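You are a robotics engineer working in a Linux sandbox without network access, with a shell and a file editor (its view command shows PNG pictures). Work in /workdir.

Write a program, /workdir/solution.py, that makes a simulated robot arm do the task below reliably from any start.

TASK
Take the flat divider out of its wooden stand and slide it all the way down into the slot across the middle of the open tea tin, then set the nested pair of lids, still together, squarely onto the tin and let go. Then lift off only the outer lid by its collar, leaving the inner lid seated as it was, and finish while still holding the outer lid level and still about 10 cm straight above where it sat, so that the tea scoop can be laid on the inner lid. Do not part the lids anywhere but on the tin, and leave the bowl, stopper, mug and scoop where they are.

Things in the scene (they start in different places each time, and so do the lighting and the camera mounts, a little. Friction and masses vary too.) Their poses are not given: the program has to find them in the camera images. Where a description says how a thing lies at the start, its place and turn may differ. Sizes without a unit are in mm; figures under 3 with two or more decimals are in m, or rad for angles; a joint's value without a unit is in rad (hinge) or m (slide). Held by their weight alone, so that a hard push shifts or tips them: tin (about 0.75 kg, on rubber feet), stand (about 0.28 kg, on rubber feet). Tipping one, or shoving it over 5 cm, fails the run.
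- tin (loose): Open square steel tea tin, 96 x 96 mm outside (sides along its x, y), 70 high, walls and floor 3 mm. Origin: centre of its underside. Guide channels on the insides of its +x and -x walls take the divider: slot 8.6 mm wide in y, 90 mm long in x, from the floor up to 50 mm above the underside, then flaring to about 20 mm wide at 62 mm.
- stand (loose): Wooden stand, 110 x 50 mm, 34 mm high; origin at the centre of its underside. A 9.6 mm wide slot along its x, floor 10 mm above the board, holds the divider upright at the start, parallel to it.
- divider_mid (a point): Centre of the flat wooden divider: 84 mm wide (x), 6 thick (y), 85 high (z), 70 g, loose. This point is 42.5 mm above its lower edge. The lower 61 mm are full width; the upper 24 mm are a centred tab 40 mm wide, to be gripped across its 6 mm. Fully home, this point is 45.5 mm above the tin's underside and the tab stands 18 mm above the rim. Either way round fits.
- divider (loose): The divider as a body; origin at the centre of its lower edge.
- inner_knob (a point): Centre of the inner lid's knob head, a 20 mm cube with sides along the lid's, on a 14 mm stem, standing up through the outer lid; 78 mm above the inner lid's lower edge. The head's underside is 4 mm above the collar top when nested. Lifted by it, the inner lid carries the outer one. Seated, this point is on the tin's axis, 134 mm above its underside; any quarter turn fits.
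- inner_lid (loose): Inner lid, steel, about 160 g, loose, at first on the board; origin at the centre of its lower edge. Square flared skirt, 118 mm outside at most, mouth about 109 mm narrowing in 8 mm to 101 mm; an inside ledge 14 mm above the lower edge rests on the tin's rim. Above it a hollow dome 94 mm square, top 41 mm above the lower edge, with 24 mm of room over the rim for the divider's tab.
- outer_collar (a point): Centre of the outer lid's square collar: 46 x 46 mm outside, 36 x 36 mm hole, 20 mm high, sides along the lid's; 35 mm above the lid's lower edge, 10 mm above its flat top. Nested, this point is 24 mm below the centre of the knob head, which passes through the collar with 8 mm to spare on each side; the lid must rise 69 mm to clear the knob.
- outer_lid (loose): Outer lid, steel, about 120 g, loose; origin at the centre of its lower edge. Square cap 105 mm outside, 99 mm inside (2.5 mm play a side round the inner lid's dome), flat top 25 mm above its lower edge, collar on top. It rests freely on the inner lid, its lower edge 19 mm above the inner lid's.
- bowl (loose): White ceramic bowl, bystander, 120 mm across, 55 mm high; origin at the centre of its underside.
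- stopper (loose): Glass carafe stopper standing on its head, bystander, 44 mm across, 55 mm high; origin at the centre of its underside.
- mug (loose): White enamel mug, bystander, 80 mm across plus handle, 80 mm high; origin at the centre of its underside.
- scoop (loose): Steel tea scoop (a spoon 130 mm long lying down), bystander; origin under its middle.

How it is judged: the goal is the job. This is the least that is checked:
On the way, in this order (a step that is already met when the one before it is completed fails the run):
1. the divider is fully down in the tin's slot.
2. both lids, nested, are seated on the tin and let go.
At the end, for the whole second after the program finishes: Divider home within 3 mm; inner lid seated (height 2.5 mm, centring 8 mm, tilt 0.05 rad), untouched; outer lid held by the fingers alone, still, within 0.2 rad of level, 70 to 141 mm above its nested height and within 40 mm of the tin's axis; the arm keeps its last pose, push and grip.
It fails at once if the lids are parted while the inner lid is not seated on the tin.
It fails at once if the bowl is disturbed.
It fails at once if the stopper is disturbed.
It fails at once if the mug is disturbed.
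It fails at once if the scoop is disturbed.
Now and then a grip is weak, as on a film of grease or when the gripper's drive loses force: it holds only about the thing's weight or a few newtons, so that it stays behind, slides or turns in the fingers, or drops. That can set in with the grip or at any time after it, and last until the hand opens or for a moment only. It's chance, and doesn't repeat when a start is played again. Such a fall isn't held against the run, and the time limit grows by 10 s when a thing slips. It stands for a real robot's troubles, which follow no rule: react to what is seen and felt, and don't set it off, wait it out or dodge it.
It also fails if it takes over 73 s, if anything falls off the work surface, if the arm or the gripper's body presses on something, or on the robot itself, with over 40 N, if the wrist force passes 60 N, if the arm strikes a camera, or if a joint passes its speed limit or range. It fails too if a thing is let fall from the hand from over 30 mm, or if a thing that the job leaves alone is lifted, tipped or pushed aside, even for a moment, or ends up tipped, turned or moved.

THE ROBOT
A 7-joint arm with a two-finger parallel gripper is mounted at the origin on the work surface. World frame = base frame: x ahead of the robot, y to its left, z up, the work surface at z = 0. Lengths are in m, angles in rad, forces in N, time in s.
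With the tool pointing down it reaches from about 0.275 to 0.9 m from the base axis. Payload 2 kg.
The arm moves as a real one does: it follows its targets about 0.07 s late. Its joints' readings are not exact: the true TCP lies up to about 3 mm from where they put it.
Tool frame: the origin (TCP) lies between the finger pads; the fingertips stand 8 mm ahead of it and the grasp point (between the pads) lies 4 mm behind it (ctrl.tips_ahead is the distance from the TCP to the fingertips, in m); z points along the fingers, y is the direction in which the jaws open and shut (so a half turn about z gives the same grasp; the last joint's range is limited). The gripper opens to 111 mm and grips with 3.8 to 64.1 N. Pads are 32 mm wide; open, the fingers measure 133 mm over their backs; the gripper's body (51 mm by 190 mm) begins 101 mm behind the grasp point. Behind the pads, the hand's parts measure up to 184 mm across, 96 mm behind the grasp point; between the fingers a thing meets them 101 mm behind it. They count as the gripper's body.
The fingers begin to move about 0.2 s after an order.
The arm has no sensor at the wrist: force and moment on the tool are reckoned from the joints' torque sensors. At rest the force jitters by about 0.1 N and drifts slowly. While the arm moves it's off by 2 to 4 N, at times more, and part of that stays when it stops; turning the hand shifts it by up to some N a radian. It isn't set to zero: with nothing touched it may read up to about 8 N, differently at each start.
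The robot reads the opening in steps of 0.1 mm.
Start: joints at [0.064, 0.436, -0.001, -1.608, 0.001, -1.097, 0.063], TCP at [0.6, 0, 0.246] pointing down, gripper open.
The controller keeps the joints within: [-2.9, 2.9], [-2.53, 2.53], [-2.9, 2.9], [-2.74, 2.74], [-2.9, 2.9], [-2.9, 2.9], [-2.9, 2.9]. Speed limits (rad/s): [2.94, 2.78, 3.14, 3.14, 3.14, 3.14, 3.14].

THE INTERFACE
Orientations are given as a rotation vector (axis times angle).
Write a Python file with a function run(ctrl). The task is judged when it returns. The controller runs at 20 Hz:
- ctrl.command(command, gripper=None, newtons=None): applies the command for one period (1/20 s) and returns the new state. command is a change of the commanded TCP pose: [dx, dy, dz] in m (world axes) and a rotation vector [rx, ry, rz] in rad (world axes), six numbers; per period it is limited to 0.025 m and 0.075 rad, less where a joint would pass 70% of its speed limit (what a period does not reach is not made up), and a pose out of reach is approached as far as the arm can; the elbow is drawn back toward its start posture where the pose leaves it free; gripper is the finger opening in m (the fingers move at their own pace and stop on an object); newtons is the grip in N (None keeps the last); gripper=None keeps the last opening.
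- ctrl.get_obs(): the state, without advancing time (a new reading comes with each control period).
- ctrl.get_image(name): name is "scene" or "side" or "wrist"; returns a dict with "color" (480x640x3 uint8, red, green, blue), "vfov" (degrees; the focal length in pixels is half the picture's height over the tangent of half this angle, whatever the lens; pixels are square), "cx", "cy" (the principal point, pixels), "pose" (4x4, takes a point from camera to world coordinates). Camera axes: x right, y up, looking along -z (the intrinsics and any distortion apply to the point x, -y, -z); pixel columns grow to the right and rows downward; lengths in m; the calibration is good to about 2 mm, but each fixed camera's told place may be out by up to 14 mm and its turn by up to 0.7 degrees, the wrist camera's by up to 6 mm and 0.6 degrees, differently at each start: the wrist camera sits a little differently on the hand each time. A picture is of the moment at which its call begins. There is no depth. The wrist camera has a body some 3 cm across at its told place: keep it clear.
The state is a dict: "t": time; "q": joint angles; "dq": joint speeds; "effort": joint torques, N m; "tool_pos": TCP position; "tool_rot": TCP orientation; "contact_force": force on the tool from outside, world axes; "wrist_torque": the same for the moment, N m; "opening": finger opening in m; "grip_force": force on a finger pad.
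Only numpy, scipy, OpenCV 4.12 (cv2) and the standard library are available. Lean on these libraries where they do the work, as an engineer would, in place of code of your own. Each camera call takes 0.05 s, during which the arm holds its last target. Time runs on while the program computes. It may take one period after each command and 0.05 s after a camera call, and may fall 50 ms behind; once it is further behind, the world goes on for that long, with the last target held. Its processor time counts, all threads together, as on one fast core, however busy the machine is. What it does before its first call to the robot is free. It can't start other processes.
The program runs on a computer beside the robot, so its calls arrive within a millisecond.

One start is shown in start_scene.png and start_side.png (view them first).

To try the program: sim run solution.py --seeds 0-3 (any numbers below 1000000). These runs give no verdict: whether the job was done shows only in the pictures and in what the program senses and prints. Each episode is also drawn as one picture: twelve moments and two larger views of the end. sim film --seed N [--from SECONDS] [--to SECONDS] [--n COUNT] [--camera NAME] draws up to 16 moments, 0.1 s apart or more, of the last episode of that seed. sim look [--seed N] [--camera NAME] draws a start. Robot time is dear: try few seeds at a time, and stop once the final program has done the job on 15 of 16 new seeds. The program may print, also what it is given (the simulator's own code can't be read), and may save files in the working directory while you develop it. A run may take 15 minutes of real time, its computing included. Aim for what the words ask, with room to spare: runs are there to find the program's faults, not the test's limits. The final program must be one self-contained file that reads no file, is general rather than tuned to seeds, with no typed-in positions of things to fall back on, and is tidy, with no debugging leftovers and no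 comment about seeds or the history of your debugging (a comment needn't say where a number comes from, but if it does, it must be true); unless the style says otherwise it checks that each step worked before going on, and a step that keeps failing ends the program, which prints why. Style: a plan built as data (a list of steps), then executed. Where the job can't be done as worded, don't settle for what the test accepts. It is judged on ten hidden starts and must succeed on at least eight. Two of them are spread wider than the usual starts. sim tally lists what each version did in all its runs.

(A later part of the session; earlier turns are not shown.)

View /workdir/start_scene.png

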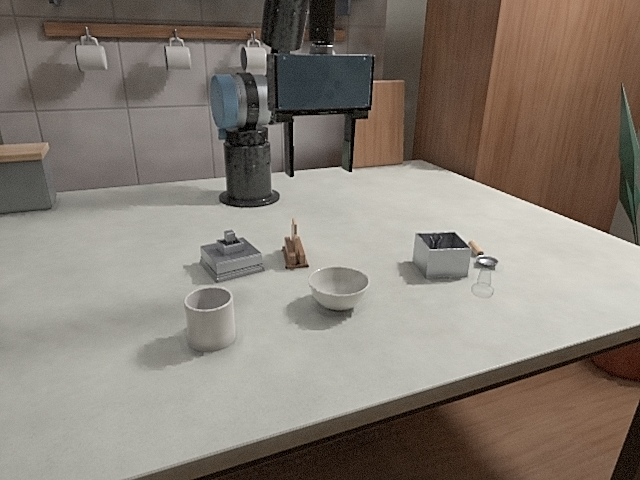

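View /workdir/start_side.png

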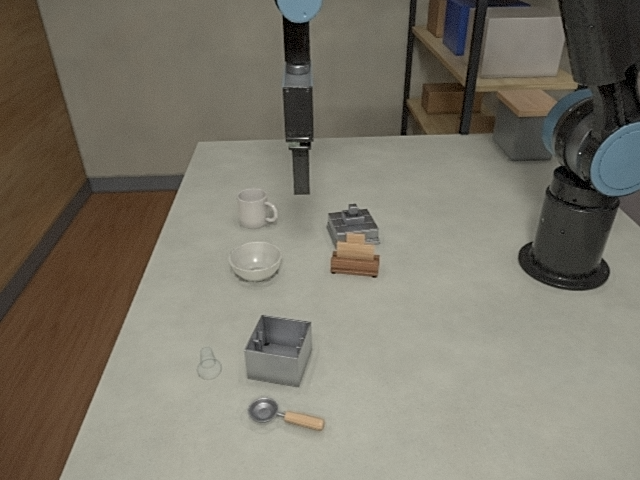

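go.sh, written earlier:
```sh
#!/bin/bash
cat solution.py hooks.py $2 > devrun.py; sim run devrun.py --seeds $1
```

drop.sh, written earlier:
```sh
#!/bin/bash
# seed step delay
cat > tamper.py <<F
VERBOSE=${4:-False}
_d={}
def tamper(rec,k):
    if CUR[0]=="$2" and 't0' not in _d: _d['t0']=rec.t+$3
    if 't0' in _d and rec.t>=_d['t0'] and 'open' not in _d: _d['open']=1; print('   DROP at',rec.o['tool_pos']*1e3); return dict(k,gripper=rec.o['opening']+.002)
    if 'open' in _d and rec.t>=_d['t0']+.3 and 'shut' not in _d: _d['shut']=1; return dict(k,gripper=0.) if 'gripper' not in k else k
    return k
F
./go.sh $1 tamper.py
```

```bash
cd /workdir && wc -l solution.py && sed -n 1,420p solution.py
```

```bash
cd /workdir && sed -n 420,830p solution.py
```

```bash
cd /workdir && sed -n 830,1200p solution.py; cat go.sh drop.sh hooks.py stats.py
```

```text
1171 solution.py
"""Put the divider into the tea tin, seat the nested lids on it, and lift the outer lid off.

Things are found by fitting their edges to the pictures of all three cameras; the same fit
corrects where the cameras are said to be. PLAN, at the end of the file, lists the steps.
"""
import copy
import itertools
from collections import Counter, namedtuple
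from dataclasses import dataclass
from functools import cached_property

import cv2
import numpy as np
from numpy.linalg import inv, norm
from scipy.spatial.transform import Rotation

cv2.setNumThreads(1)
MM = 1e-3
QUARTER = np.pi / 2


class Failure(Exception):
    """A step did not work."""


# ------------------------------------------------------------------ poses

def pose(xyz=(0, 0, 0), rotvec=(0, 0, 0)):
    T = np.eye(4)
    T[:3, :3] = cv2.Rodrigues(np.array(rotvec, float))[0]
    T[:3, 3] = xyz
    return T


def shift(x=0.0, y=0.0, z=0.0, yaw=0.0):
    return pose((x, y, z), (0, 0, yaw))


def rotvec_of(T):
    return Rotation.from_matrix(T[:3, :3]).as_rotvec()


def yaw_of(T):
    return np.arctan2(T[1, 0] - T[0, 1], T[0, 0] + T[1, 1])


def tilt_of(T):
    return np.arccos(np.clip(T[2, 2], -1, 1))


def azimuth(T):
    return np.arctan2(T[1, 3], T[0, 3])


def apply(T, points):
    return points @ T[:3, :3].T + T[:3, 3]


def apart(A, B):
    return norm(A[:2, 3] - B[:2, 3])


def wrapped(angle):
    return (angle + np.pi) % (2 * np.pi) - np.pi


def level(T):
    return shift(*T[:3, 3], yaw_of(T))


def at_height(T, z):
    return shift(z=z - T[2, 3]) @ T


def squared(T, period, yaw=None):
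    """Of T's turns by whole periods, the one nearest the yaw (by default, facing away from the base)."""
    yaw = azimuth(T) if yaw is None else yaw
    return T @ shift(yaw=-period * np.round(wrapped(yaw_of(T) - yaw) / period))


def span(reach, step):
    n = round(reach / step)
    return np.arange(-n, n + 1) * step


def grid(*axes):
    return np.stack(np.meshgrid(*axes, indexing="ij"), -1).reshape(-1, len(axes)).astype(float)


DOWN = pose(rotvec=(np.pi, 0, 0))
HOME = shift(z=3 * MM)        # the divider in the tin's frame
IN_STAND = shift(z=10 * MM)   # the divider in the stand's frame
SEATED = shift(z=56 * MM)     # the inner lid in the tin's frame
NESTED = shift(z=19 * MM)     # the outer lid in the inner lid's frame


# --------------------------------------------------- shapes (given in mm)

def loop(*corners):
    return list(zip(corners, corners[1:] + corners[:1]))


def outline(sx, sy, z):
    x, y = sx / 2, sy / 2
    return loop((x, y, z), (-x, y, z), (-x, -y, z), (x, -y, z))


def frame(sx, sy, z0, z1):
    low, high = outline(sx, sy, z0), outline(sx, sy, z1)
    return low + high + [(a[0], b[0]) for a, b in zip(low, high)]


def circle(diameter, z):
    return loop(*[(diameter / 2 * np.cos(a), diameter / 2 * np.sin(a), z) for a in np.arange(24) * np.pi / 12])


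def block(sx, sy, z0, z1, x=0, y=0):
    return [((x - sx / 2, y - sy / 2, z0), (x + sx / 2, y + sy / 2, z1))]


def tube(outer, inner, z0, z1):
    wall, mid = (outer - inner) / 2, (outer + inner) / 4
    return [box for s in (-mid, mid)
            for box in block(wall, outer, z0, z1, x=s) + block(outer, wall, z0, z1, y=s)]


def cylinder(diameter, z0, z1):
    return [box for a in (0.3, 0.6, 0.97, 1.27) for box in block(diameter * np.cos(a), diameter * np.sin(a), z0, z1)]


def raised(items, dz):
    return list(np.array(items, float) + (0, 0, dz))


def crosses(starts, ends, boxes):
    """Which of the line segments pass through one of the boxes."""
    ray = (ends - starts)[:, None] + 1e-12
    a = (boxes[:, 0] + 0.2 * MM - starts[:, None]) / ray
    b = (boxes[:, 1] - 0.2 * MM - starts[:, None]) / ray
    enter, leave = np.minimum(a, b).max(2), np.maximum(a, b).min(2)
    return ((enter < leave) & (leave > 0) & (enter < 1)).any(1)


def blocked(starts, ends, obstacles):
    """Which of the world-frame segments pass through one of the obstacles, each a (pose, boxes)."""
    hit = np.zeros(len(starts), bool)
    for T, boxes in obstacles:
        hit |= crosses(apply(inv(T), starts), apply(inv(T), ends), boxes)
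    return hit


class Shape:
    """Points along a thing's edges, and the boxes that make up its body."""

    def __init__(self, edges, boxes, spacing=5, wooden=False):
        points, tangents = [], []
        for a, b in np.array(edges, float):
            n = max(2, round(norm(b - a) / spacing))
            points += [a + (b - a) * (i + 1) / (n + 1) for i in range(n)]
            tangents += [(b - a) / norm(b - a)] * n
        self.points, self.tangents = np.array(points) * MM, np.array(tangents)
        self.middle = (self.points.min(0) + self.points.max(0)) / 2
        self.boxes = np.array(boxes) * MM
        self.wooden = wooden
        self.screens = []

    def among(self, obstacles):
        """This shape where the obstacles may hide parts of it."""
        shape = copy.copy(self)
        shape.screens = list(obstacles)
        return shape

    def lowest(self, T):
        return apply(T, self.points)[:, 2].min()


PROFILE = [(42, 0), (42, 61), (20, 61), (20, 85), (-20, 85), (-20, 61), (-42, 61), (-42, 0)]
DIVIDER_EDGES = ([edge for y in (-3, 3) for edge in loop(*[(x, y, z) for x, z in PROFILE])]
                 + [((x, -3, z), (x, 3, z)) for x, z in PROFILE])
DIVIDER_BOXES = block(84, 6, 0, 61) + block(40, 6, 61, 85)
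STAND_EDGES = frame(110, 50, 3, 10) + frame(110, 40, 10, 34)
STAND_BOXES = block(110, 50, 3, 10) + block(110, 15, 10, 34, y=12.3) + block(110, 15, 10, 34, y=-12.3)
OUTER_EDGES = frame(105, 105, 0, 25) + frame(46, 46, 25, 45) + outline(36, 36, 45)
OUTER_BOXES = block(105, 105, 0, 25) + tube(46, 36, 25, 45)
SKIRT_AND_KNOB = outline(117, 117, 1) + frame(20, 20, 68, 88)
INNER_BOXES = block(108, 108, 0, 17) + block(94, 94, 17, 41) + block(20, 20, 68, 88)

# The rim's inner edge counts double: it shows in any light, which the outer edge does not.
TIN = Shape(frame(96, 96, 0, 70) + 2 * outline(90, 90, 70), tube(96, 90, 0, 70) + block(96, 96, 0, 3))
DIVIDER = Shape(DIVIDER_EDGES, DIVIDER_BOXES, 2.5, wooden=True)
STAND = Shape(STAND_EDGES, STAND_BOXES, wooden=True)
FULL_STAND = Shape(STAND_EDGES + raised(DIVIDER_EDGES, 10), STAND_BOXES + raised(DIVIDER_BOXES, 10), wooden=True)
OUTER = Shape(OUTER_EDGES, OUTER_BOXES)
INNER = Shape(SKIRT_AND_KNOB + frame(94, 94, 17, 41), INNER_BOXES)
LIDS = Shape(SKIRT_AND_KNOB + raised(OUTER_EDGES, 19), INNER_BOXES + raised(OUTER_BOXES, 19))
BOWL = Shape(circle(118, 55), cylinder(130, 0, 54))
MUG = Shape(circle(78, 80), cylinder(90, 0, 79))


# --------------------------------------------------------------- pictures

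class View:
    """One picture, with where its camera and the hand were when it was taken."""

    def __init__(self, name, image, state, corrections):
        self.name, self.corrections = name, corrections
        self.color = image["color"]
        self.size = np.array(self.color.shape[1::-1])
        self.focal = self.size[1] / 2 / np.tan(np.radians(image["vfov"]) / 2)
        self.centre = np.array([image["cx"], image["cy"]])
        self.told = image["pose"] @ DOWN
        self.tool = pose(state["tool_pos"], state["tool_rot"])
        y = state["opening"] / MM / 2 + 6.5
        hand = block(38, 15, -105, 11, y=y) + block(38, 15, -105, 11, y=-y) + block(58, 200, -200, -95)
        self.hand = [(self.tool, np.array(hand) * MM)]

    @property
    def camera(self):
        """The camera's corrected pose: x to the right, y down the picture, z ahead."""
        return self.told @ self.corrections[self.name]

    @cached_property
    def tones(self):
        """Brightness, and warmth (red less blue), which marks the wood."""
        smooth = cv2.GaussianBlur(self.color.astype(np.float32), (0, 0), 0.7)
        return cv2.transform(smooth, np.float32([[0.3, 0.5, 0.2], [1.5, 0, -1.5]]))

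    @cached_property
    def sharp(self):
        """The gradients of both tones, relative to the brightness nearby."""
        slopes = cv2.merge([cv2.Sobel(self.tones, -1, dx, 1 - dx, scale=1 / 8) for dx in (1, 0)])
        return slopes / (cv2.blur(self.tones[..., 0], (15, 15)) + 20)[..., None]

    @cached_property
    def blurred(self):
        return 2 * cv2.GaussianBlur(self.sharp, (0, 0), 2.0)

    @cached_property
    def edge_strength(self):
        return np.abs(self.blurred).max(2)

    @cached_property
    def wood(self):
        warmth = self.tones[..., 1] / (self.tones[..., 0] + 20)
        return np.float32(warmth - np.median(warmth[:self.size[1] // 2:4, ::4]) > 0.2)

    def pixels(self, in_camera):
        return in_camera[..., :2] / in_camera[..., 2:] * np.float32(self.focal) + np.float32(self.centre)

    def project(self, points):
        return self.pixels(apply(inv(self.camera), points))

    def in_sight(self, points):
        pixels = self.project(points)
        return (~blocked(points, self.camera[:3, 3], self.hand)
                & (pixels > 3).all(1) & (pixels < self.size - 4).all(1))

    def most_near(self, picture, points, reach):
        """The picture's greatest value within `reach` pixels of each of the world points."""
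        column, row = np.clip(np.round(self.project(points)), 0, self.size - 1).astype(int).T
        return cv2.dilate(picture, np.ones((2 * reach + 1,) * 2))[row, column]

    def edges(self, shape, T, screened=True):
        """The shape's points that can be seen, and their edges' normals in the picture."""
        world, eye = apply(T, shape.points), apply(inv(T), self.camera[:3, 3])
        along = self.project(apply(T, shape.points + shape.tangents * MM)) - self.project(world)
        length = norm(along, axis=1) + 1e-9
        normals = along[:, ::-1] * (1, -1) / length[:, None]
        seen = ~crosses(shape.points, eye, shape.boxes) & (length > 0.3 * length.max())
        if screened:
            seen &= self.in_sight(world) & ~blocked(world, self.camera[:3, 3], shape.screens)
        points, normals = shape.points[seen], normals[seen]
        if shape.wooden:
            # Only the silhouette of a wooden part shows well; its normals are made to point inward.
            aside = normals @ (inv(T) @ self.camera)[:3, :2].T * 0.6 * MM
            plus, minus = (crosses(2 * points - eye + s * aside, eye + s * aside, shape.boxes) for s in (1, -1))
            normals[minus] *= -1
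            points, normals = points[plus != minus], normals[plus != minus]
        return points, normals.astype(np.float32)

    def contrast(self, pixels, normals, wooden=False, coarse=False):
        """How sharply the picture changes at the pixels, across and along their edges."""
        g = cv2.remap(self.blurred if coarse else self.sharp, np.float32(pixels), None, cv2.INTER_LINEAR)
        nx, ny = normals[..., 0], normals[..., 1]
        across, along = np.abs(g[..., 0] * nx + g[..., 2] * ny), np.abs(g[..., 0] * ny - g[..., 2] * nx)
        if wooden:
            across += np.maximum(g[..., 1] * nx + g[..., 3] * ny, 0)
            along += np.abs(g[..., 1] * ny - g[..., 3] * nx)
        return across, along

    def support(self, shape, T, moves, coarse=False, screened=True):
        """From 0 to 1, for each move of the shape and each seen point: how like an edge it looks there."""
        points, normals = self.edges(shape, T, screened)
        if not len(points):
            return np.zeros((len(moves), 0))
        if coarse and len(moves) > 300:
            some = np.linspace(0, len(points) - 1, min(len(points), 60)).astype(int)
            points, normals = points[some], normals[some]
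        to_camera = inv(self.camera)
        moved = np.float32(apply(to_camera @ T, points)) + np.float32(moves @ to_camera[:3, :3].T)[:, None]
        across, along = self.contrast(self.pixels(moved), normals, shape.wooden, coarse)
        return np.maximum(across - along, 0) / (across + np.float32(0.06 if shape.wooden else 0.025))

    def match(self, shape, T, reach):
        """For each seen point: how many pixels off the picture's edge lies, and how far to trust that."""
        points, normals = self.edges(shape, T)
        if not len(points):
            return points, normals, np.zeros(0), np.zeros(0)
        offsets = span(reach, 0.25)
        pixels = self.project(apply(T, points))[:, None] + offsets[:, None] * normals[:, None]
        c = cv2.GaussianBlur(self.contrast(pixels, normals[:, None], shape.wooden)[0], (7, 1), 1.5)
        peaks = np.zeros_like(c)
        peaks[:, 1:-1] = c[:, 1:-1] * ((c[:, 1:-1] >= c[:, 2:]) & (c[:, 1:-1] > c[:, :-2]))
        best = (np.sqrt(peaks) * np.exp(-(offsets / reach) ** 2)).argmax(1)
        strength = peaks[np.arange(len(c)), best] ** 2
        return points, normals, offsets[best], strength / (strength + 0.03 ** 2)


# --------------------------------------------------------- finding things

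# How far a pose may be out along and about its own axes when it is fitted.
UPRIGHT = (5 * MM, 5 * MM, 1 * MM, 0, 0, 0.1)
FREE = (5 * MM, 5 * MM, 5 * MM, 0.1, 0.1, 0.1)
SEEN, WELL_SEEN = 0.28, 0.42   # scores: below the first a pose is rejected, above the second it is trusted
NONE = [0]


def scores(views, shape, T, moves, coarse=False):
    """The mean support for the shape at T, after each of the world-frame moves."""
    support = np.hstack([view.support(shape, T, moves, coarse) for view in views])
    return support.sum(1) / max(support.shape[1], 35 * len(views))


def score(views, shape, T):
    return scores(views, shape, T, np.zeros((1, 3)))[0]


def best_of(views, shape, poses):
    return max(poses, key=lambda T: score(views, shape, T))


def search(views, shape, T, shifts, turns=(NONE,) * 3, axes=None):
    """The best pose on a grid of shifts along and turns about the given axes (by default T's own)."""
    axes = T if axes is None else axes
    moves = grid(*shifts) @ axes[:3, :3].T
    best, best_score = T, -1
    for turn in grid(*turns):
        turned = axes @ pose(rotvec=turn) @ inv(axes) @ T
        s = scores(views, shape, turned, moves)
        if s.max() > best_score:
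            best, best_score = pose(moves[s.argmax()]) @ turned, s.max()
    return best


@dataclass
class Thing:
    shape: Shape
    pose: np.ndarray
    views: list
    doubt: tuple = UPRIGHT


def adjust(things, camera_doubts, reaches=(3, 2.5, 2, 2, 1.5, 1.5)):
    """Pull the things' poses, and the corrections of the cameras named, onto the pictures' edges.

    Each round matches the edges anew, within fewer pixels, and takes one weighted least-squares step.
    """
    cameras, corrections = list(camera_doubts), things[0].views[0].corrections
    doubt = np.array([thing.doubt for thing in things] + list(camera_doubts.values())) + 1e-7
    total = np.array([[0.0] * 6] * len(things)
                     + [[*corrections[name][:3, 3], *rotvec_of(corrections[name])] for name in cameras])
    for reach in reaches:
        rows, errors = [], []
        for i, thing in enumerate(things):
            for view in thing.views:
                points, normals, error, weight = view.match(thing.shape, thing.pose, reach)
                to_camera = inv(view.camera) @ thing.pose
                p = apply(to_camera, points)
                g = np.c_[normals, -(normals * p[:, :2]).sum(1) / p[:, 2]] * view.focal / p[:, 2:]
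                J = np.zeros((len(p), *doubt.shape))
                J[:, i] = np.c_[g @ to_camera[:3, :3], np.cross(points, g @ to_camera[:3, :3])]
                if view.name in cameras:
                    J[:, len(things) + cameras.index(view.name)] = -np.c_[g, np.cross(p, g)]
                weight = np.sqrt(weight / (1 + (2.5 * error / reach) ** 2))
                rows.append((J * doubt).reshape(len(p), doubt.size) * weight[:, None])
                errors.append(error * weight)
        A = np.vstack(rows + [np.eye(doubt.size)])
        b = np.concatenate(errors + [-(total / doubt).ravel()])
        step = np.linalg.solve(A.T @ A, A.T @ b).reshape(doubt.shape) * doubt
        total += step
        for thing, s in zip(things, step):
            thing.pose = thing.pose @ pose(s[:3], s[3:])
        for name, s in zip(cameras, total[len(things):]):
            corrections[name] = pose(s[:3], s[3:])


def fit(views, shape, T, doubt=UPRIGHT, **how):
    thing = Thing(shape, T, views, doubt)
    adjust([thing], {}, **how)
    return thing.pose


def locate(views, shape, T, reach, doubt=UPRIGHT):
    """The pose of a shape that has at most slid by `reach` from T and turned a little."""
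    wide, near = span(reach, 2 * MM), span(4 * MM, 0.8 * MM)
    T = search(views, shape, T, (wide, wide, NONE), (NONE, NONE, span(0.12, 0.04)))
    heights = span(1.5 * doubt[2], 2.5 * MM)
    T = search(views, shape, T, (near, near, heights), (NONE, NONE, span(0.02, 0.02)))
    return fit(views, shape, T, doubt)


def relocate(views, shape, T):
    """The pose of a shape that has come to rest a few millimetres from T."""
    near = span(8 * MM, 2 * MM)
    T = search(views, shape, T, (near, near, near), (NONE, NONE, span(0.1, 0.05)), pose(apply(T, shape.middle)))
    return fit(views, shape, T, FREE)


def unless_moved(views, shape, T, found):
    """T, unless the pose found fits the pictures clearly better."""
```

```text
    """T, unless the pose found fits the pictures clearly better."""
    return found if score(views, shape, found) > max(SEEN, score(views, shape, T) + 0.06) else T


def candidates(view, shape, period):
    """The three likeliest places for an upright shape on the table, each as (score, pose)."""
    spots = grid(np.arange(0.22, 0.88, 0.007), span(0.6, 0.007), NONE)
    middles = spots + (0, 0, shape.middle[2])
    near = view.most_near(view.wood, middles, 4) > 0 if shape.wooden else \
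        view.most_near(view.edge_strength, middles, 16) > 0.025
    spots = spots[near & view.in_sight(middles)]
    yaws = np.arange(0, period, np.radians(10))
    table = np.zeros((len(yaws), len(spots)))
    for y in span(0.6, 0.1):
        strip = np.flatnonzero(np.abs(spots[:, 1] - y) <= 0.05)
        for k, yaw in enumerate(yaws if len(strip) else ()):
            T = shift(view.camera[0, 3], y, 0, yaw)
            table[k, strip] = view.support(shape, T, spots[strip] - T[:3, 3], True, False).mean(1)
    found, best = [], table.max(0)
    while len(found) < 3 and best.any():
        i = best.argmax()
        best[norm(spots - spots[i], axis=1) < 0.04] = 0
        T = locate([view], shape, shift(*spots[i], yaws[table[:, i].argmax()]), 12 * MM)
        found.append((score([view], shape, T), at_height(T, 0)))
    return found


def find_all(view):
    """Tin, lids and stand: the best-supported choice in which no two share a place."""
    options = [candidates(view, shape, period)
               for shape, period in ((TIN, QUARTER), (LIDS, QUARTER), (FULL_STAND, np.pi))]
    choices = [c for c in itertools.product(*options) if min(s for s, _ in c) > SEEN
               and all(apart(a[1], b[1]) > 0.075 for a, b in itertools.combinations(c, 2))]
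    if not choices:
        raise Failure("the tin, the lids and the stand are not all in sight")
    return [T for _, T in max(choices, key=lambda c: sum(s for s, _ in c))]


def hunt(views, shape, near, attitudes, reach, heights):
    """The pose of a fallen thing: within `reach` of a point, and about in one of the attitudes and heights.

    The first view, from above, ranks the attitudes; all views then settle the height and the exact pose.
    """
    above = views[0]
    moves = grid(span(reach, 7 * MM), span(reach, 7 * MM), heights)
    moves = moves[norm(moves[:, :2], axis=1) < reach]
    if shape.wooden:
        moves = moves[above.most_near(above.wood, moves + (*near[:2], 0.015), 3) > 0]
    if not len(moves):
        raise Failure("nothing like it lies near where it fell")
    found = []
    for R in attitudes:
        T = shift(*(near - apply(R, shape.middle))[:2], -shape.lowest(R)) @ R
        s = above.support(shape, T, moves, True, False).mean(1)
        found.append((s.max(), pose(moves[s.argmax()]) @ T))
    placed = []
    for _, T in sorted(found, key=lambda f: -f[0])[:30]:
        ray = above.camera[:3, 3] - apply(T, shape.middle)
        moves = np.outer(span(0.04, 0.004), ray / ray[2])
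        moves = moves[moves[:, 2] + shape.lowest(T) > -8 * MM]
        s = scores(views, shape, T, moves, coarse=True)
        placed.append((s.max(), pose(moves[s.argmax()]) @ T))
    return best_of(views, shape, [fit(views, shape, T, FREE, reaches=(6, 5, 4, 3, 2, 2))
                                  for _, T in sorted(placed, key=lambda f: -f[0])[:8]])


def attitudes(yaws, leans, directions):
    """Rotations made of a yaw and, after it, a lean in one of a number of directions."""
    axes = [(np.cos(a), np.sin(a), 0) for a in np.arange(directions) * 2 * np.pi / directions]
    tilts = [np.eye(4)] + [pose(rotvec=np.radians(lean) * np.array(axis)) for lean in leans for axis in axes]
    return [shift(yaw=np.radians(yaw)) @ tilt for yaw in yaws for tilt in tilts]


FLAT = pose(rotvec=(-QUARTER, 0, 0))   # the divider lying down, its tab along y
Fall = namedtuple("Fall", "attitudes reach heights")
DIVIDER_FALL = Fall([R @ FLAT for R in attitudes(range(0, 360, 15), (22, 45, 70), 4)], 0.22, (0.005, 0.045))
LIDS_FALL = Fall(attitudes(range(0, 90, 15), (15, 30), 8), 0.14, (0.005, 0.05))
OUTER_FALL = LIDS_FALL._replace(heights=(0.02, 0.085))


def guide_evidence(views, tin):
    """How much the pictures change along the tin's x walls, where the guide channels would be."""
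    points = grid((-42, -40, 40, 42), range(-15, 16), [58]) * MM
    total = 0
    for view in views:
        pixels = view.project(apply(tin, points))
        along = view.project(apply(tin, points + (0, MM, 0))) - pixels
        total += view.contrast(pixels[None], along / norm(along, axis=1, keepdims=True))[0].mean()
    return total


def register_wrist(views, tin):
    """Shift the wrist camera so that views from different hand turns agree on the tin; return its pose."""
    seen = [locate([view], TIN, tin, 0.024, (5 * MM,) * 3 + (0, 0, 0.1)) for view in views]
    A = np.vstack([np.c_[-view.camera[:3, :3], np.eye(3, 2)] for view in views])
    *offset, x, y = np.linalg.lstsq(A, np.concatenate([T[:3, 3] for T in seen]))[0]
    views[0].corrections["wrist"] = views[0].corrections["wrist"] @ pose(offset)
    return shift(x, y, 0, yaw_of(seen[0]))


def register_fixed(view, things):
    """Shift a fixed camera sideways until the things' outlines fall on its picture's edges."""
    for reach, step, coarse in ((0.04, 0.003, True), (0.005, 0.001, False)):
        moves = grid(span(reach, step), span(reach, step), NONE)
        total = sum(scores([view], t.shape, t.pose, moves @ view.camera[:3, :3].T, coarse) for t in things)
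        view.corrections[view.name] = view.corrections[view.name] @ pose(-moves[total.argmax()])


# -------------------------------------------------------------------- arm

PERIOD = 0.05
OPEN = 0.111
CAMERAS = ("wrist", "scene", "side")


class Arm:
    """Smooth, force-guarded motion, and a watch on whatever the fingers hold."""

    def __init__(self, ctrl):
        self.ctrl = ctrl
        self.state = ctrl.get_obs()
        self.target = self.tool
        self.corrections = {name: np.eye(4) for name in CAMERAS}
        self.width = None   # of the thing held
        self.newtons = 0
        self.weak = False   # whether the present grip has lost force at some time

    @property
    def tool(self):
        return pose(self.state["tool_pos"], self.state["tool_rot"])

    @property
    def force(self):
        return np.array(self.state["contact_force"])

    def send(self, move=(0, 0, 0), turn=(0, 0, 0), **fingers):
        self.state = self.ctrl.command([*move, *turn], **fingers)
        if self.width:
            self.weak |= self.state["grip_force"] < 0.88 * self.newtons
            if self.state["opening"] < self.width - 3 * MM:
                self.width = None
                raise Failure("it slipped out of the fingers")

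    def wait(self, seconds):
        for _ in range(round(seconds / PERIOD)):
            self.send()

    def step_to(self, T):
        move, turn = T[:3, 3] - self.target[:3, 3], rotvec_of(T @ inv(self.target))
        self.target = T
        self.send(move, turn)

    def move(self, goal, speed=0.4, ramp=0.35, limit=None, give=False, while_firm=False):
        """Go straight to the goal. Stop, and return True, if the force changes by more than the limit.

        With `give`, yield a few millimetres to a sideways push. With `while_firm`, stop if the grip weakens.
        """
        start, rest, aside = self.target, self.force, np.zeros(3)
        move, turn = goal[:3, 3] - start[:3, 3], rotvec_of(goal @ inv(start))
        turn_rate = 1.4 if norm(turn[:2]) < 0.2 else 1.1
        cruise = max(norm(move) / speed, norm(turn) / turn_rate, ramp)
        rates = np.convolve(np.ones(int(np.ceil(cruise / PERIOD))), np.hanning(round(ramp / PERIOD) + 2)[1:-1])
        for part in np.cumsum(rates) / rates.sum():
            push = (self.force - rest) * (1, 1, 0)
            if give and norm(push) > 1.8:
                aside = np.clip(aside + 0.5 * MM * push / norm(push), -5 * MM, 5 * MM)
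            T = pose(rotvec=turn * part) @ start
            T[:3, 3] = start[:3, 3] + move * part + aside
            self.step_to(T)
            if limit and norm(self.force - rest) > limit:
                self.relieve(move / (norm(move) + 1e-9), rest)
                return True
            if while_firm and self.weak:
                return False
        if norm(T[:3, 3] - self.tool[:3, 3]) > 8 * MM or norm(rotvec_of(T @ inv(self.tool))) > 0.05:
            self.settle()
        return False

    def relieve(self, direction, rest):
        """After running into something, draw back until the push on it is gone."""
        back = max((self.target[:3, 3] - self.tool[:3, 3]) @ direction, 0) + 0.5 * MM
        for _ in range(5):
            self.step_to(pose(-back * direction) @ self.target)
            self.wait(0.1)
            if (rest - self.force) @ direction < 2:
                break
            back = 0.4 * MM

    def settle(self):
        """Let the arm catch up, then take out what it still lacks of its target."""
        self.wait(0.15)
        for _ in range(8):
            lack, turn = self.target[:3, 3] - self.tool[:3, 3], rotvec_of(self.target @ inv(self.tool))
            if norm(lack * (1, 1, 0.4)) < 0.6 * MM and norm(turn) < 0.005:
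                return
            self.send(0.5 * lack, 0.5 * turn)
            self.wait(0.1)
        if norm(lack) > 3 * MM or norm(turn) > 0.03:
            raise Failure("the arm does not reach its target")

    def rise(self, z, **how):
        if self.target[2, 3] < z - MM:
            self.move(at_height(self.target, z), **how)

    def set_opening(self, opening, wait=False):
        self.width, self.weak = None, False
        self.send(gripper=opening)
        for _ in range(30 if wait else 0):
            if abs(self.state["opening"] - opening) < 2 * MM:
                break
            self.send()

    def close_on(self, width, newtons):
        self.send(gripper=0.0, newtons=newtons)
        openings = []
        while len(openings) < 40 and not (len(openings) > 7 and np.ptp(openings[-3:]) < 0.25 * MM):
            self.send()
            openings.append(self.state["opening"])
        if not width - 4.5 * MM < openings[-1] < width + 2.5 * MM:
            raise Failure(f"the fingers stopped at {openings[-1] / MM:.1f} mm, not at {width / MM:.0f} mm")
        self.width, self.newtons = openings[-1], newtons

    def look(self, cameras=CAMERAS):
        views = []
        for name in cameras:
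            self.state = self.ctrl.get_obs()
            views.append(View(name, self.ctrl.get_image(name), self.state, self.corrections))
        return views


# ------------------------------------------------------------------ grips

# `tool` is the hand's pose in the thing's frame; `room` is how much wider the fingers open to get there.
Grip = namedtuple("Grip", "tool width room newtons on_edges", defaults=[False])


def top_grips(height, width, newtons, turns):
    return [Grip(shift(z=height * MM, yaw=2 * np.pi * k / turns) @ DOWN, width * MM, 24 * MM, newtons)
            for k in range(turns)]


def edge_grips(spot, width, toward, angles):
    """Grips across the divider's edges from one face, the fingertips reaching just short of the other.

    The hand leans toward a direction in the divider's plane and stands at one of the angles to that plane.
    """
    grips, toward = [], np.array(toward, float)
    for angle, face, turn in itertools.product(np.radians(angles), (1, -1), (1, -1)):
        normal = np.array([0, face, 0])
        back = np.cos(angle) * toward + np.sin(angle) * normal
        tip_edge = np.cos(angle) * normal - np.sin(angle) * toward
        corner_to_middle = 16 * tip_edge * (angle < QUARTER - 0.1)
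        tool = pose((spot - 2.5 * normal + corner_to_middle + 8 * back) * MM)
        tool[:3, :3] = np.c_[turn * tip_edge, np.cross(-back, turn * tip_edge), -back]
        grips.append(Grip(tool, width * MM, 16 * MM, 40, True))
    return grips


KNOB_GRIPS = top_grips(78, 20, 25, 4)
COLLAR_GRIPS = top_grips(38.5, 46, 25, 4)
TAB_GRIPS = top_grips(59, 6, 15, 2)
AWKWARD_TAB_GRIPS = top_grips(81, 6, 25, 2) + edge_grips((0, 0, 77), 40, (0, 0, 1), (20, 35, 50))
LAYING_GRIPS = edge_grips((0, 0, 80), 40, (0, 0, 1), (50, 70, 90)) + [
    grip for s in (1, -1) for spot, width, toward in (((0, 0, 30 + 18 * s), 84, (0, 0, s)), ((0, 0, 35), 84, (0, 0, s)),
                                                      ((0, 0, 42.5), 85, (s, 0, 0)))
    for grip in edge_grips(spot, width, toward, (30, 50, 70, 90))]


def hand_segments(opening):
    """Lines along the tool axis that trace the fingers, the gripper's body and the camera."""
    half = opening / MM / 2
    sides = [s * (half + d) for s in (1, -1) for d in (0, 5.5, 11)]
    fronts = np.vstack([grid(span(16, 8), sides, [8]), grid(span(32, 8), span(104, 8), [-92]),
                        grid((50, 70, 90), span(24, 12), [-165])]) * MM
    return fronts, fronts - (0, 0, 0.11)


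def twist_of(tool):
    """The hand's turn about the vertical, counted without passing behind the last joint's range."""
    return azimuth(tool) + wrapped(yaw_of(tool @ DOWN) - azimuth(tool))


# -------------------------------------------------------------------- job

SURVEY_POSES = [shift(x, 0, z) @ DOWN for x, z in ((0.45, 0.5), (0.55, 0.5), (0.4, 0.42), (0.5, 0.58))]
CLEAR = 0.105        # the height at which a carried thing passes over all that stands on the table
LIFT = 0.1           # of the outer lid, at the end
LAST_REGRIP = 62     # seconds; later than this there is no time to grip the outer lid anew


class Job:
    """What is known of the things, and the steps of the task. A pose of None has to be looked for."""

    def __init__(self, ctrl):
        self.arm = Arm(ctrl)
        self.first_view = self.arm.look(["wrist"])[0]
        self.overview = None
        self.tin = self.stand = self.divider = self.lids = self.outer = None
        self.grip = self.goal = None
        self.in_hand = None      # the held thing's pose in the tool frame
        self.taken_from = None   # where it lay when it was gripped
        self.last_at = None      # where it was last known to be
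        self.misses = 0          # failed landings with the present grip
        self.surveys = itertools.cycle(SURVEY_POSES)

    # ---- looking

    def obstacles(self, *names):
        shapes = {"tin": TIN, "stand": STAND, "lids": LIDS}
        return [(getattr(self, name), shapes[name].boxes) for name in names if getattr(self, name) is not None]

    @cached_property
    def bystanders(self):
        """The bowl and the mug as obstacles, if the very first picture shows them."""
        found = [(max(candidates(self.first_view, shape, 0.1), key=lambda c: c[0], default=(0, None)), shape)
                 for shape in (BOWL, MUG)]
        return [(T, shape.boxes) for (s, T), shape in found if s > WELL_SEEN]

    def view_from_above(self, T, height=0.135, cameras=CAMERAS):
        """Pictures with the wrist camera over T and the hand turned along it."""
        self.travel(at_height(level(T) @ shift(x=-0.03), height) @ DOWN)
        self.arm.wait(0.2)
        return self.arm.look(cameras)

    def close_look(self, shape, T):
        yaw = np.clip(twist_of(self.arm.target), azimuth(T) - 1, azimuth(T) + 1)
        middle = squared(shift(*apply(T, shape.middle), yaw_of(T)), QUARTER, yaw)
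        return self.view_from_above(middle, max(self.skyline(), apply(T, shape.points)[:, 2].max()) + 0.04)

    def find(self, shape, expected, places, fall):
        """Look for a thing where it is expected, if anywhere; then in its usual places and round where it fell."""
        if expected is not None:
            views = self.close_look(shape, expected)
            T = relocate(views, shape, expected)
            if score(views, shape, T) > WELL_SEEN:
                return views, T
            places, self.last_at = places + [T], expected
        near = self.last_at[:3, 3]
        views = self.view_from_above(shift(np.clip(near[0], 0.4, 0.62), near[1]), 0.33)
        T = best_of(views, shape, [relocate(views, shape, T) for T in places] + [hunt(views, shape, near, *fall)])
        views += self.close_look(shape, T)
        T = fit(views, shape, T, FREE)
        if score(views, shape, T) < SEEN:
            raise Failure("it is not to be seen")
        return views, T

    def left_behind(self):
        """The pose that the last thing gripped was taken from, if it was lost or let go over that place."""
        return self.taken_from if apart(self.taken_from, self.last_at) < 0.015 else None

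    def survey(self):
        self.arm.set_opening(0.01)
        self.arm.move(next(self.surveys))
        self.arm.wait(0.2)
        self.overview = self.arm.look()
        self.arm.set_opening(OPEN)
        self.arm.corrections.update({name: np.eye(4) for name in CAMERAS})
        self.tin, self.lids, self.stand = find_all(self.overview[0])

    def measure(self):
        """Look closely at each thing, and fit their poses together with those of the cameras."""
        lids, tin, stand = squared(self.lids, QUARTER, 0), squared(self.tin, QUARTER, 0), squared(self.stand, np.pi)
        across_stand = squared(stand @ shift(yaw=QUARTER), np.pi)
        across_tin = squared(tin @ shift(yaw=QUARTER), np.pi, yaw_of(across_stand))
        lid_views, tin_views, stand_views = (
            [self.view_from_above(T, cameras=["wrist"])[0] for T in poses]
            for poses in ([lids], [tin, across_tin], [across_stand, stand]))

        tin = Thing(TIN, register_wrist(tin_views, tin), tin_views)
        lids = Thing(LIDS, locate(lid_views, LIDS, lids, 0.024), lid_views)
        stand = Thing(FULL_STAND, locate(stand_views, FULL_STAND, stand, 0.024), stand_views)
        shape = DIVIDER.among([(stand.pose, STAND.boxes)])
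        divider = Thing(shape, locate(stand_views, shape, stand.pose @ IN_STAND, 4 * MM), stand_views)
        things = [tin, lids, divider]
        for view in self.overview[1:]:
            register_fixed(view, things)
        for thing in things:
            thing.views = thing.views + self.overview[1:]
        fixed = (8 * MM,) * 3 + (0.007,) * 3
        adjust(things, {"wrist": (4 * MM,) * 3 + (0.005,) * 3, "scene": fixed, "side": fixed})
        if min(score(t.views, t.shape, t.pose) for t in things) < (SEEN + WELL_SEEN) / 2:
            raise Failure("the close views do not bear out the survey")
        self.tin = max((tin.pose, tin.pose @ shift(yaw=QUARTER)), key=lambda T: guide_evidence(tin_views, T))
        self.lids, self.stand, self.divider = lids.pose, stand.pose, divider.pose

    # ---- choosing grips

    def clutter(self, points):
        """For each point, whether the first survey picture leaves it open that something stands there."""
        view = self.overview[0]
        return (view.most_near(view.edge_strength, points, 4) > 0.03) | ~view.in_sight(points)

    def hand_cost(self, tool, opening, obstacles):
        """How awkward a hand pose is; infinite if it is out of reach or would hit something."""
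        tilt, twist = tilt_of(tool @ DOWN), abs(twist_of(tool) - azimuth(tool))
        wrist_radius = norm(apply(tool, np.array([0, 0, -0.35]))[:2])
        if tilt > 0.95 or twist > 2.4 or not 0.28 < wrist_radius < 0.88:
            return np.inf
        fronts, backs = (apply(tool, p) for p in hand_segments(opening))
        margin = np.outer((-1, 1), (2.5 * MM, 2.5 * MM, 0))
        if fronts[:, 2].min() < -3 * MM or blocked(fronts, backs, [(T, b + margin) for T, b in obstacles]).any():
            return np.inf
        return tilt + 0.2 * twist + 5 * max(wrist_radius - 0.7, 0)

    def choose(self, T, grips, goals, obstacles):
        """The easiest (grip, goal) by which a thing at T can be taken and put at a goal, or None."""
        best, least = None, np.inf
        for grip in grips:
            pick, opening = T @ grip.tool, grip.width + grip.room
            cost = self.hand_cost(pick, opening, obstacles)
            if cost >= least:
```

```text
            if cost >= least:
                continue
            cost += 0.2 * abs(twist_of(pick) - twist_of(self.arm.target))
            if grip.on_edges:
                points = apply(pick, np.linspace(*hand_segments(opening), 6).reshape(-1, 3))
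                cost += 1 + 4 * self.clutter(points[points[:, 2] < 0.09]).mean()
            for goal in goals:
                place = shift(z=6 * MM) @ goal @ grip.tool
                turn = abs(twist_of(place) - twist_of(pick))
                total = cost + 0.2 * turn + self.hand_cost(place, opening, obstacles)
                if turn < 2.6 and total < least:
                    best, least = (grip, goal), total
        return best

    # ---- handling

    def skyline(self):
        """The height of the tallest thing on the table."""
        return 0.095 if self.lids is None else max(0.095, self.lids[2, 3] + 0.088)

    def travel(self, goal):
        """Take the empty hand to a pose, over the top of whatever is in between."""
        arm = self.arm
        tilted = max(tilt_of(goal @ DOWN), tilt_of(arm.target @ DOWN)) > 0.1
        over = self.skyline() + (0.07 if tilted else 0.035)
        if tilted or apart(goal, arm.target) > 0.05:
            arm.rise(over)
            if goal[2, 3] < over:
                arm.move(at_height(goal, over))
        arm.move(goal)

    def take(self, T, choice):
        arm = self.arm
        self.taken_from, self.last_at, self.misses = T, T, 0
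        if choice is None:
            raise Failure("there is no way to grip it where it lies")
        self.grip, self.goal = choice
        tool = T @ self.grip.tool
        arm.set_opening(self.grip.width + self.grip.room)
        self.travel(tool @ shift(z=-0.045))
        arm.settle()
        if arm.move(tool @ shift(z=-5 * MM), speed=0.045 if self.grip.on_edges else 0.07, ramp=0.2, limit=10):
            raise Failure("the fingers met something on the way in")
        if not self.grip.on_edges:
            arm.move(tool, speed=0.015, ramp=0.1, limit=6)
        else:
            arm.move(tool @ shift(z=3 * MM), speed=0.008, ramp=0.1, limit=5)
        arm.close_on(self.grip.width, self.grip.newtons)
        self.in_hand = inv(arm.tool) @ T

    def put(self, T, **how):
        """Move the thing held to a pose; True if it met something on the way."""
        try:
            return self.arm.move(T @ inv(self.in_hand), **how)
        finally:
            self.last_at = self.arm.tool @ self.in_hand

    def check_hold(self, shape):
        """Look at the thing in the hand, and note it if it has slid or turned between the pads."""
        self.arm.wait(0.15)
        views = self.arm.look()
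        tool = views[0].tool
        T = tool @ self.in_hand
        down = tool[2, :3] * -0.014
        found = search(views, shape, T, (down[0] + span(0.016, 2 * MM), NONE, down[2] + span(0.02, 2 * MM)),
                       (NONE, span(0.48, 0.06), NONE), tool)
        to_thing = np.abs(self.in_hand[:3, :3].T)
        doubt = (*to_thing @ (3 * MM, 0.3 * MM, 3 * MM), *to_thing @ (0.003, 0.05, 0.003))
        self.in_hand = inv(tool) @ unless_moved(views, shape, T, fit(views, shape, found, doubt))
        return views

    def hoist(self, shape, **how):
        """Raise the thing held, straight up, to where it can be carried to its goal."""
        T = self.arm.target @ self.in_hand
        over_goal = at_height(self.goal, CLEAR) @ inv(self.in_hand)
        rise = max(CLEAR - shape.lowest(T), over_goal[2, 3] - self.arm.target[2, 3])
        return rise > 3 * MM and self.put(shift(z=rise) @ T, speed=0.12, limit=15, **how)

    def put_back(self, tool, why):
        """Lower the hand to where it took the thing, let go, and fail."""
        height = self.arm.target[2, 3] - tool[2, 3]
        if height < 0.03 or not self.arm.move(shift(z=0.025) @ tool, speed=0.04, ramp=0.2, limit=6):
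            self.arm.move(shift(z=1.5 * MM) @ tool, speed=0.025, ramp=0.1, limit=6)
        self.let_go()
        raise Failure(why)

    def lift(self, shape):
        start = self.arm.target
        stuck = self.hoist(shape, while_firm=True)
        if stuck or self.arm.weak:
            self.put_back(start, "it is stuck" if stuck else "the grip is weak")
        self.check_hold(shape)

    def carry(self, shape):
        self.hoist(shape)
        if self.put(at_height(self.goal, CLEAR), speed=0.28, ramp=0.45, limit=15):
            raise Failure("it met something on the way")

    def lower(self, stages, tolerance):
        """Lower the thing onto its goal until it is felt to land, giving way where a flare pushes it aside.

        A stage is (height above the goal in mm, speed).
        """
        for height, speed in stages:
            T = at_height(self.arm.target @ self.in_hand, self.goal[2, 3] + height * MM)
            if self.put(T, speed=speed, ramp=0.15, limit=7, give=True):
                break
        short = self.last_at[2, 3] - self.goal[2, 3]
        if short > tolerance:
            self.misses += 1
            self.put(at_height(self.arm.target @ self.in_hand, CLEAR), speed=0.1)
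            raise Failure(f"it stopped {short / MM:.0f} mm too high")

    def line_up_with_tin(self, shape):
        """Bring the thing held to just above the rim. After a miss, aim a little to one side, then the other."""
        views = self.check_hold(shape)
        partly_hidden = TIN.among([(views[0].tool @ self.in_hand, shape.boxes)])
        tin = unless_moved(views, partly_hidden, self.tin, locate(views, partly_hidden, self.tin, 10 * MM))
        aside = shift(x={1: 2.5, 2: -5}.get(self.misses, 0) * MM)
        self.goal, self.tin = tin @ aside @ inv(self.tin) @ self.goal, tin
        self.put(at_height(self.goal, self.tin[2, 3] + 0.078), speed=0.08, ramp=0.2, limit=10)
        self.arm.settle()

    def let_go(self):
        """Open the fingers and draw them back clear of the thing."""
        arm = self.arm
        arm.set_opening(self.grip.width + self.grip.room, wait=True)
        arm.move(arm.target @ shift(z=-0.04), speed=0.2, ramp=0.2)
        arm.set_opening(OPEN)
        self.grip = None

    # ---- the divider

    def divider_is_home(self):
        if self.divider is None:
            return False
        off = inv(self.tin @ HOME) @ self.divider
        return bool(np.all(np.abs(off[:3, 3]) < (6 * MM, 5 * MM, 5 * MM)) and abs(off[0, 0]) > 0.99
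                    and tilt_of(off) < 0.1)

    def find_divider(self, expected=None):
        expected = self.left_behind() if expected is None else expected
        places = [self.tin @ HOME, self.stand @ IN_STAND]
        _, self.divider = self.find(DIVIDER.among(self.obstacles("tin", "stand", "lids")), expected, places, DIVIDER_FALL)

    def grip_for_slot(self, T):
        goals = [self.tin @ shift(yaw=yaw) @ HOME for yaw in (0, np.pi)]
        obstacles = self.obstacles("tin", "stand", "lids")
        return (self.choose(T, TAB_GRIPS, goals, obstacles)
                or self.choose(T, AWKWARD_TAB_GRIPS, goals, obstacles + self.bystanders))

    def divider_is_handy(self):
        return self.divider is not None and (self.divider_is_home() or bool(self.grip_for_slot(self.divider)))

    def open_places(self, near):
        """Poses for the divider to lie flat in the open, from which a tilt of the hand stands it in the slot."""
        spots = grid(np.arange(0.36, 0.68, 0.02), span(0.36, 0.02), [3 * MM])
        footprint = grid(span(0.07, 0.014), np.arange(-0.02, 0.16, 0.015), NONE)
        places = []
        for yaw in yaw_of(self.tin) + np.array([0, np.pi]):
            points = spots[:, None] + apply(shift(yaw=yaw), footprint)
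            clutter = self.clutter(points.reshape(-1, 3)).reshape(len(spots), -1).mean(1)
            order = np.argsort(norm(spots - near[:3, 3], axis=1))
            for spot in spots[order[clutter[order] < 0.01]][:60:3]:
                flat = shift(*spot, yaw) @ FLAT
                if all(self.grip_for_slot(flat @ shift(x=x, z=0.012)) for x in (-0.012, 0.012)):
                    places += [flat, flat @ shift(yaw=np.pi)]
                    break
        return places

    def grip_fallen_divider(self):
        """A fallen divider that cannot be put straight into the slot is first laid flat in the open."""
        T, self.divider = self.divider, None
        obstacles = self.obstacles("tin", "stand", "lids") + self.bystanders
        self.take(T, self.choose(T, LAYING_GRIPS, self.open_places(T), obstacles))
        points = apply(T, DIVIDER.points)
        for place, boxes in self.bystanders:
            if blocked(points, points + (0, 0, CLEAR), [(place, boxes)]).any():   # it lies under a rim
                away = (points.mean(0) - place[:3, 3]) * (1, 1, 0)
                self.put(pose(0.035 * away / norm(away) + (0, 0, 2 * MM)) @ T, speed=0.05, limit=6)

    def lay_divider_down(self):
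        self.lower(((15, 0.1), (3, 0.02)), 20 * MM)
        self.let_go()
        self.find_divider(self.goal)

    def grip_divider(self):
        T, self.divider = self.divider, None
        self.take(T, self.grip_for_slot(T))

    def lift_divider(self):
        self.lift(DIVIDER)

    def carry_divider(self):
        self.carry(DIVIDER)

    def insert_divider(self):
        self.line_up_with_tin(DIVIDER)
        to_floor = () if self.grip.on_edges else ((-4, 0.01),)
        self.lower(((42, 0.022), (6, 0.06)) + to_floor, 20 * MM)

    def release_divider(self):
        self.let_go()
        self.find_divider(self.goal)
        if not self.divider_is_home():
            raise Failure("the divider is not all the way down")

    # ---- the lids

    def is_seated(self, inner_lid):
        off = inv(self.tin @ SEATED) @ inner_lid
        return norm(off[:2, 3]) < 6 * MM and abs(off[2, 3]) < 3.5 * MM and tilt_of(off) < 0.045

    def lids_are_seated(self):
        return self.lids is not None and self.is_seated(self.lids)

    def find_lids(self):
        expected = self.left_behind() if self.lids is None else self.lids
        shape = LIDS.among(self.obstacles("tin", "stand"))
        views, T = self.find(shape, expected, [self.tin @ SEATED], LIDS_FALL)
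        T = level(T) if tilt_of(T) < 0.03 else T
        play = (1.5 * MM, 1.5 * MM, 0, 0, 0, 0.02)
        self.outer = fit(views, OUTER.among([(T, INNER.boxes)]), T @ NESTED, play)
        self.lids = fit(views, INNER.among([(self.outer, OUTER.boxes)]), T, play)

    def grip_knob(self):
        goals = [self.tin @ shift(yaw=k * QUARTER) @ SEATED for k in range(4)]
        T, self.lids = self.lids, None
        self.take(T, self.choose(T, KNOB_GRIPS, goals, self.obstacles("tin", "stand")))

    def lift_lids(self):
        self.lift(LIDS)

    def carry_lids(self):
        self.carry(LIDS)

    def seat_lids(self):
        self.line_up_with_tin(LIDS)
        self.lower(((5, 0.02), (-4, 0.01)), 6 * MM)

    def release_lids(self):
        self.let_go()
        self.lids = self.goal
        self.find_lids()
        if not self.lids_are_seated():
            raise Failure("the lids are not seated")

    # ---- the outer lid

    def inner_lid_stayed(self, views):
        shape = INNER.among([(views[0].tool @ self.in_hand, OUTER.boxes)])
        found = search(views, shape, self.lids, (NONE, NONE, np.arange(0, LIFT + 0.01, 2 * MM)))
        T = unless_moved(views, shape, self.lids, fit(views, shape, found, FREE))
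        return score(views, shape, T) > SEEN and self.is_seated(T)

    def find_outer(self):
        shape = OUTER.among([(self.lids, INNER.boxes)] + self.obstacles("tin", "stand"))
        _, T = self.find(shape, self.lids @ NESTED, [], OUTER_FALL)
        self.outer = level(T) if tilt_of(T) < 0.03 else T

    def grip_collar(self):
        T, self.outer = self.outer, None
        goal = shift(z=LIFT) @ squared(self.lids, QUARTER, yaw_of(T)) @ NESTED
        self.take(T, self.choose(T, COLLAR_GRIPS, [goal], self.obstacles("tin", "stand")))

    def lift_outer(self):
        arm = self.arm
        start, gripped, may_regrip = arm.target, self.in_hand, arm.state["t"] < LAST_REGRIP
        T = start @ gripped
        for height, speed in ((T[2, 3] + 0.025, 0.035), (self.goal[2, 3], 0.1)):
            if self.put(at_height(T, height), speed=speed, ramp=0.25, limit=8, while_firm=may_regrip):
                self.put_back(start, "it is stuck")
            if may_regrip and arm.weak:
                self.put_back(start, "the grip is weak")
        self.put(self.goal, speed=0.1, ramp=0.2)
        views = self.check_hold(OUTER)
        nested = shift(z=-LIFT) @ self.goal @ inv(self.in_hand)
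        if not self.inner_lid_stayed(views):
            self.put_back(nested, "the inner lid has left its seat")
        slid = inv(gripped) @ self.in_hand
        if norm(slid[:3, 3]) > 3 * MM or tilt_of(slid) > 0.05:
            self.put(self.goal, speed=0.1, ramp=0.2)
            if may_regrip:
                self.put_back(nested, "the outer lid is sliding in the fingers")
        arm.wait(PERIOD)
        if may_regrip and arm.weak:
            self.put_back(nested, "the grip is weak")


# ------------------------------------------------------------------- plan

# A step is passed over if `done` holds. One that fails is repeated if the thing is still in the hand;
# otherwise the plan goes on from the step named in `fall_back`.
Step = namedtuple("Step", "name action fall_back done", defaults=[lambda job: False])
TRIES = 4

PLAN = [
    Step("survey the table", Job.survey, "survey the table"),
    Step("measure the things", Job.measure, "survey the table"),
    Step("find the divider", Job.find_divider, "find the divider", lambda job: job.divider is not None),
    Step("grip the fallen divider", Job.grip_fallen_divider, "find the divider", Job.divider_is_handy),
    Step("lift the fallen divider", Job.lift_divider, "find the divider", Job.divider_is_handy),
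    Step("carry it into the open", Job.carry_divider, "find the divider", Job.divider_is_handy),
    Step("lay it down flat", Job.lay_divider_down, "find the divider", Job.divider_is_handy),
    Step("grip the divider", Job.grip_divider, "find the divider", Job.divider_is_home),
    Step("lift the divider", Job.lift_divider, "find the divider", Job.divider_is_home),
    Step("carry the divider", Job.carry_divider, "find the divider", Job.divider_is_home),
    Step("slide the divider in", Job.insert_divider, "find the divider", Job.divider_is_home),
    Step("let go of the divider", Job.release_divider, "find the divider", Job.divider_is_home),
    Step("find the lids", Job.find_lids, "find the lids"),
    Step("grip the knob", Job.grip_knob, "find the lids", Job.lids_are_seated),
    Step("lift the lids", Job.lift_lids, "find the lids", Job.lids_are_seated),
    Step("carry the lids", Job.carry_lids, "find the lids", Job.lids_are_seated),
    Step("seat the lids", Job.seat_lids, "find the lids", Job.lids_are_seated),
    Step("let go of the lids", Job.release_lids, "find the lids", Job.lids_are_seated),
    Step("find the outer lid", Job.find_outer, "find the outer lid", lambda job: job.outer is not None),
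    Step("grip the collar", Job.grip_collar, "find the outer lid"),
    Step("lift the outer lid", Job.lift_outer, "find the outer lid"),
]


def run(ctrl):
    job, failures, index = Job(ctrl), Counter(), 0
    names = [step.name for step in PLAN]
    while index < len(PLAN):
        step = PLAN[index]
        try:
            if not step.done(job):
                step.action(job)
                print(f"{job.arm.state['t']:5.1f} s  {step.name}: done")
            index += 1
        except Failure as why:
            print(f"{job.arm.state['t']:5.1f} s  {step.name}: failed, {why}")
            failures[step.name] += 1
            if failures[step.name] >= TRIES:
                print(f"Giving up: '{step.name}' failed {TRIES} times, last because {why}.")
                return
            if not job.arm.width:
                if job.grip:
                    job.let_go()
                index = names.index(step.fall_back)
    print("Finished: holding the outer lid above the closed tin.")
#!/bin/bash
cat solution.py hooks.py $2 > devrun.py; sim run devrun.py --seeds $1
#!/bin/bash
# seed step delay
cat > tamper.py <<F
VERBOSE=${4:-False}
_d={}
def tamper(rec,k):
    if CUR[0]=="$2" and 't0' not in _d: _d['t0']=rec.t+$3
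    if 't0' in _d and rec.t>=_d['t0'] and 'open' not in _d: _d['open']=1; print('   DROP at',rec.o['tool_pos']*1e3); return dict(k,gripper=rec.o['opening']+.002)
    if 'open' in _d and rec.t>=_d['t0']+.3 and 'shut' not in _d: _d['shut']=1; return dict(k,gripper=0.) if 'gripper' not in k else k
    return k
F
./go.sh $1 tamper.py

# ======== development hooks (not part of the solution) ========
import pickle, hashlib, time, traceback
np.set_printoptions(precision=1, suppress=True, linewidth=170)
_run = run
LOG = {'states': [], 'images': [], 'fits': []}
def _fmt(T): return '%s r%s' % (T[:3,3]*1e3, np.degrees(rotvec_of(T)))
def tamper(rec, k): return k
class Rec:
    def __init__(s, c): s.c = c; s.tips_ahead = c.tips_ahead; s.t = 0; s.o = c.get_obs()
    def get_obs(s): return s.c.get_obs()
    def command(s, cmd, **k):
        k = tamper(s, k)
        s.o = o = s.c.command(cmd, **k); LOG['states'].append(o); s.t = o['t']; return o
    def get_image(s, n):
        o = s.c.get_obs(); im = s.c.get_image(n); LOG['images'].append((n, im, o)); s.t = o['t']; return im
_names = {id(v.points): k for k, v in list(globals().items()) if isinstance(v, Shape)}
VERBOSE = False
_score = score
import sys
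def score(views, shape, T):
    r = _score(views, shape, T)
    who = sys._getframe(1).f_code.co_name
    if who not in ('candidates', '<lambda>', 'unless_moved'):
        idx = [next(i for i, x in enumerate(LOG['images']) if x[1]['color'] is v.color) for v in views]
        LOG['fits'].append((REC.t, _names.get(id(shape.points), '?'), T, idx, dict(views[0].corrections), shape.__dict__))
        LOG.setdefault('scores', []).append((who, r))
        if VERBOSE or r < .42: print('        seen', who, _names.get(id(shape.points)), _fmt(T), 'sc %.2f' % r)
    return r
_um = unless_moved
def unless_moved(views, shape, T, found):
    r = _um(views, shape, T, found)
    if VERBOSE or r is found: print('        moved?', _names.get(id(shape.points)), r is found, _fmt(inv(T) @ found), '%.2f %.2f' % (_score(views, shape, T), _score(views, shape, found)))
    return r
_Job = Job.__init__
def _init(self, c):
    global JOB
    _Job(self, c); JOB = self
Job.__init__ = _init
_take = Job.take
def take(self, T, choice):
    if choice and (VERBOSE or choice[0].on_edges): print('        take at', _fmt(T), 'width', choice[0].width, 'tilts %.0f %.0f' % tuple(np.degrees(tilt_of(X @ choice[0].tool @ DOWN)) for X in (T, choice[1])), 'goal', _fmt(choice[1]))
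    return _take(self, T, choice)
Job.take = take
_lower = Job.lower
def lower(self, *a):
    _lower(self, *a); r = ((self.arm.tool @ self.in_hand)[2, 3] - self.goal[2, 3]) * 1e3
    LOG.setdefault('short', []).append(r)
    if VERBOSE: print('        short %.1f' % r)
Job.lower = lower
CUR = [None]
def _wrap(st):
    def act(job): CUR[0] = st.name; return st.action(job)
    return st._replace(action=act)
PLAN = [_wrap(st) for st in PLAN]
def run(ctrl):
    global REC
    REC = Rec(ctrl)
    try: _run(REC)
    except Exception: print(traceback.format_exc())
    finally:
        key = hashlib.md5([x for x in LOG['images'] if x[0] == 'scene'][0][1]['pose'].tobytes()).hexdigest()[:4]
        last = 0; out = []
        for o in LOG['states']:
            if abs(o['grip_force'] - last) > 1.5: last = o['grip_force']; out.append('%.1f:%.0f' % (o['t'], last))
        print('log', key, 'grip', *out, 'short', np.array(LOG.get('short', [])))
        pickle.dump(LOG, open('data/run_%s.pkl' % key, 'wb'))
from ev2 import *
import collections
class Rp(Replay):
    pass
for f in sorted(glob.glob('data/run_*')):
    L=pickle.load(open(f,'rb'))
    if L['images'][1][0]!='wrist': L['images'].insert(0,L['images'][0]); off=1
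    else: off=0
    j=Job(Replay(L)); j.survey(); sv=[score(j.overview[:1],sh,T) for sh,T in ((TIN,j.tin),(LIDS,j.lids),(FULL_STAND,j.stand))]
    v=j.overview[0]; w=v.tones[...,1]/(v.tones[...,0]+20); w=np.float32(w-np.median(w[:240:4,::4])); warm=v.most_near(w,j.stand[None,:3,3]+(0,0,.047),2)[0]
    es=[v.most_near(v.edge_strength,T[None,:3,3]+(0,0,.04),16)[0] for T in (j.tin,j.lids)]
    j.measure()
    tv=[View(n,im,o,j.arm.corrections) for n,im,o in L['images'][5:7]]
    g=guide_evidence(tv,j.tin)/guide_evidence(tv,j.tin@shift(yaw=QUARTER))
    sh=DIVIDER.among(j.obstacles('tin','stand','lids')); vs=tv[:1]+j.overview[1:]
    empty=score(vs,sh,relocate(vs,sh,j.tin@HOME))
    out=[]
    for (t,nm,T,idx,C,_),(who,s) in zip(L['fits'],L.get('scores',[])):
        if who in('find','release_divider','examine_lids','inner_lid_stayed') and apart(T,j.tin)<.01:
            o=inv(j.tin@(HOME if nm=='DIVIDER' else SEATED if nm!='OUTER' else SEATED@NESTED))@T; out.append('%s %.2f z%.1f xy%.1f t%.3f'%(nm[:3],s,o[2,3]*1e3,norm(o[:2,3])*1e3,tilt_of(o)))
    print(f[-8:-4],np.array(sv)*100,'warm %.2f edge %.2f guide %.0f empty %.2f'%(warm,min(es),g,empty),[len(j.bystanders)] if not off else '',' | '.join(out[:3]))
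```

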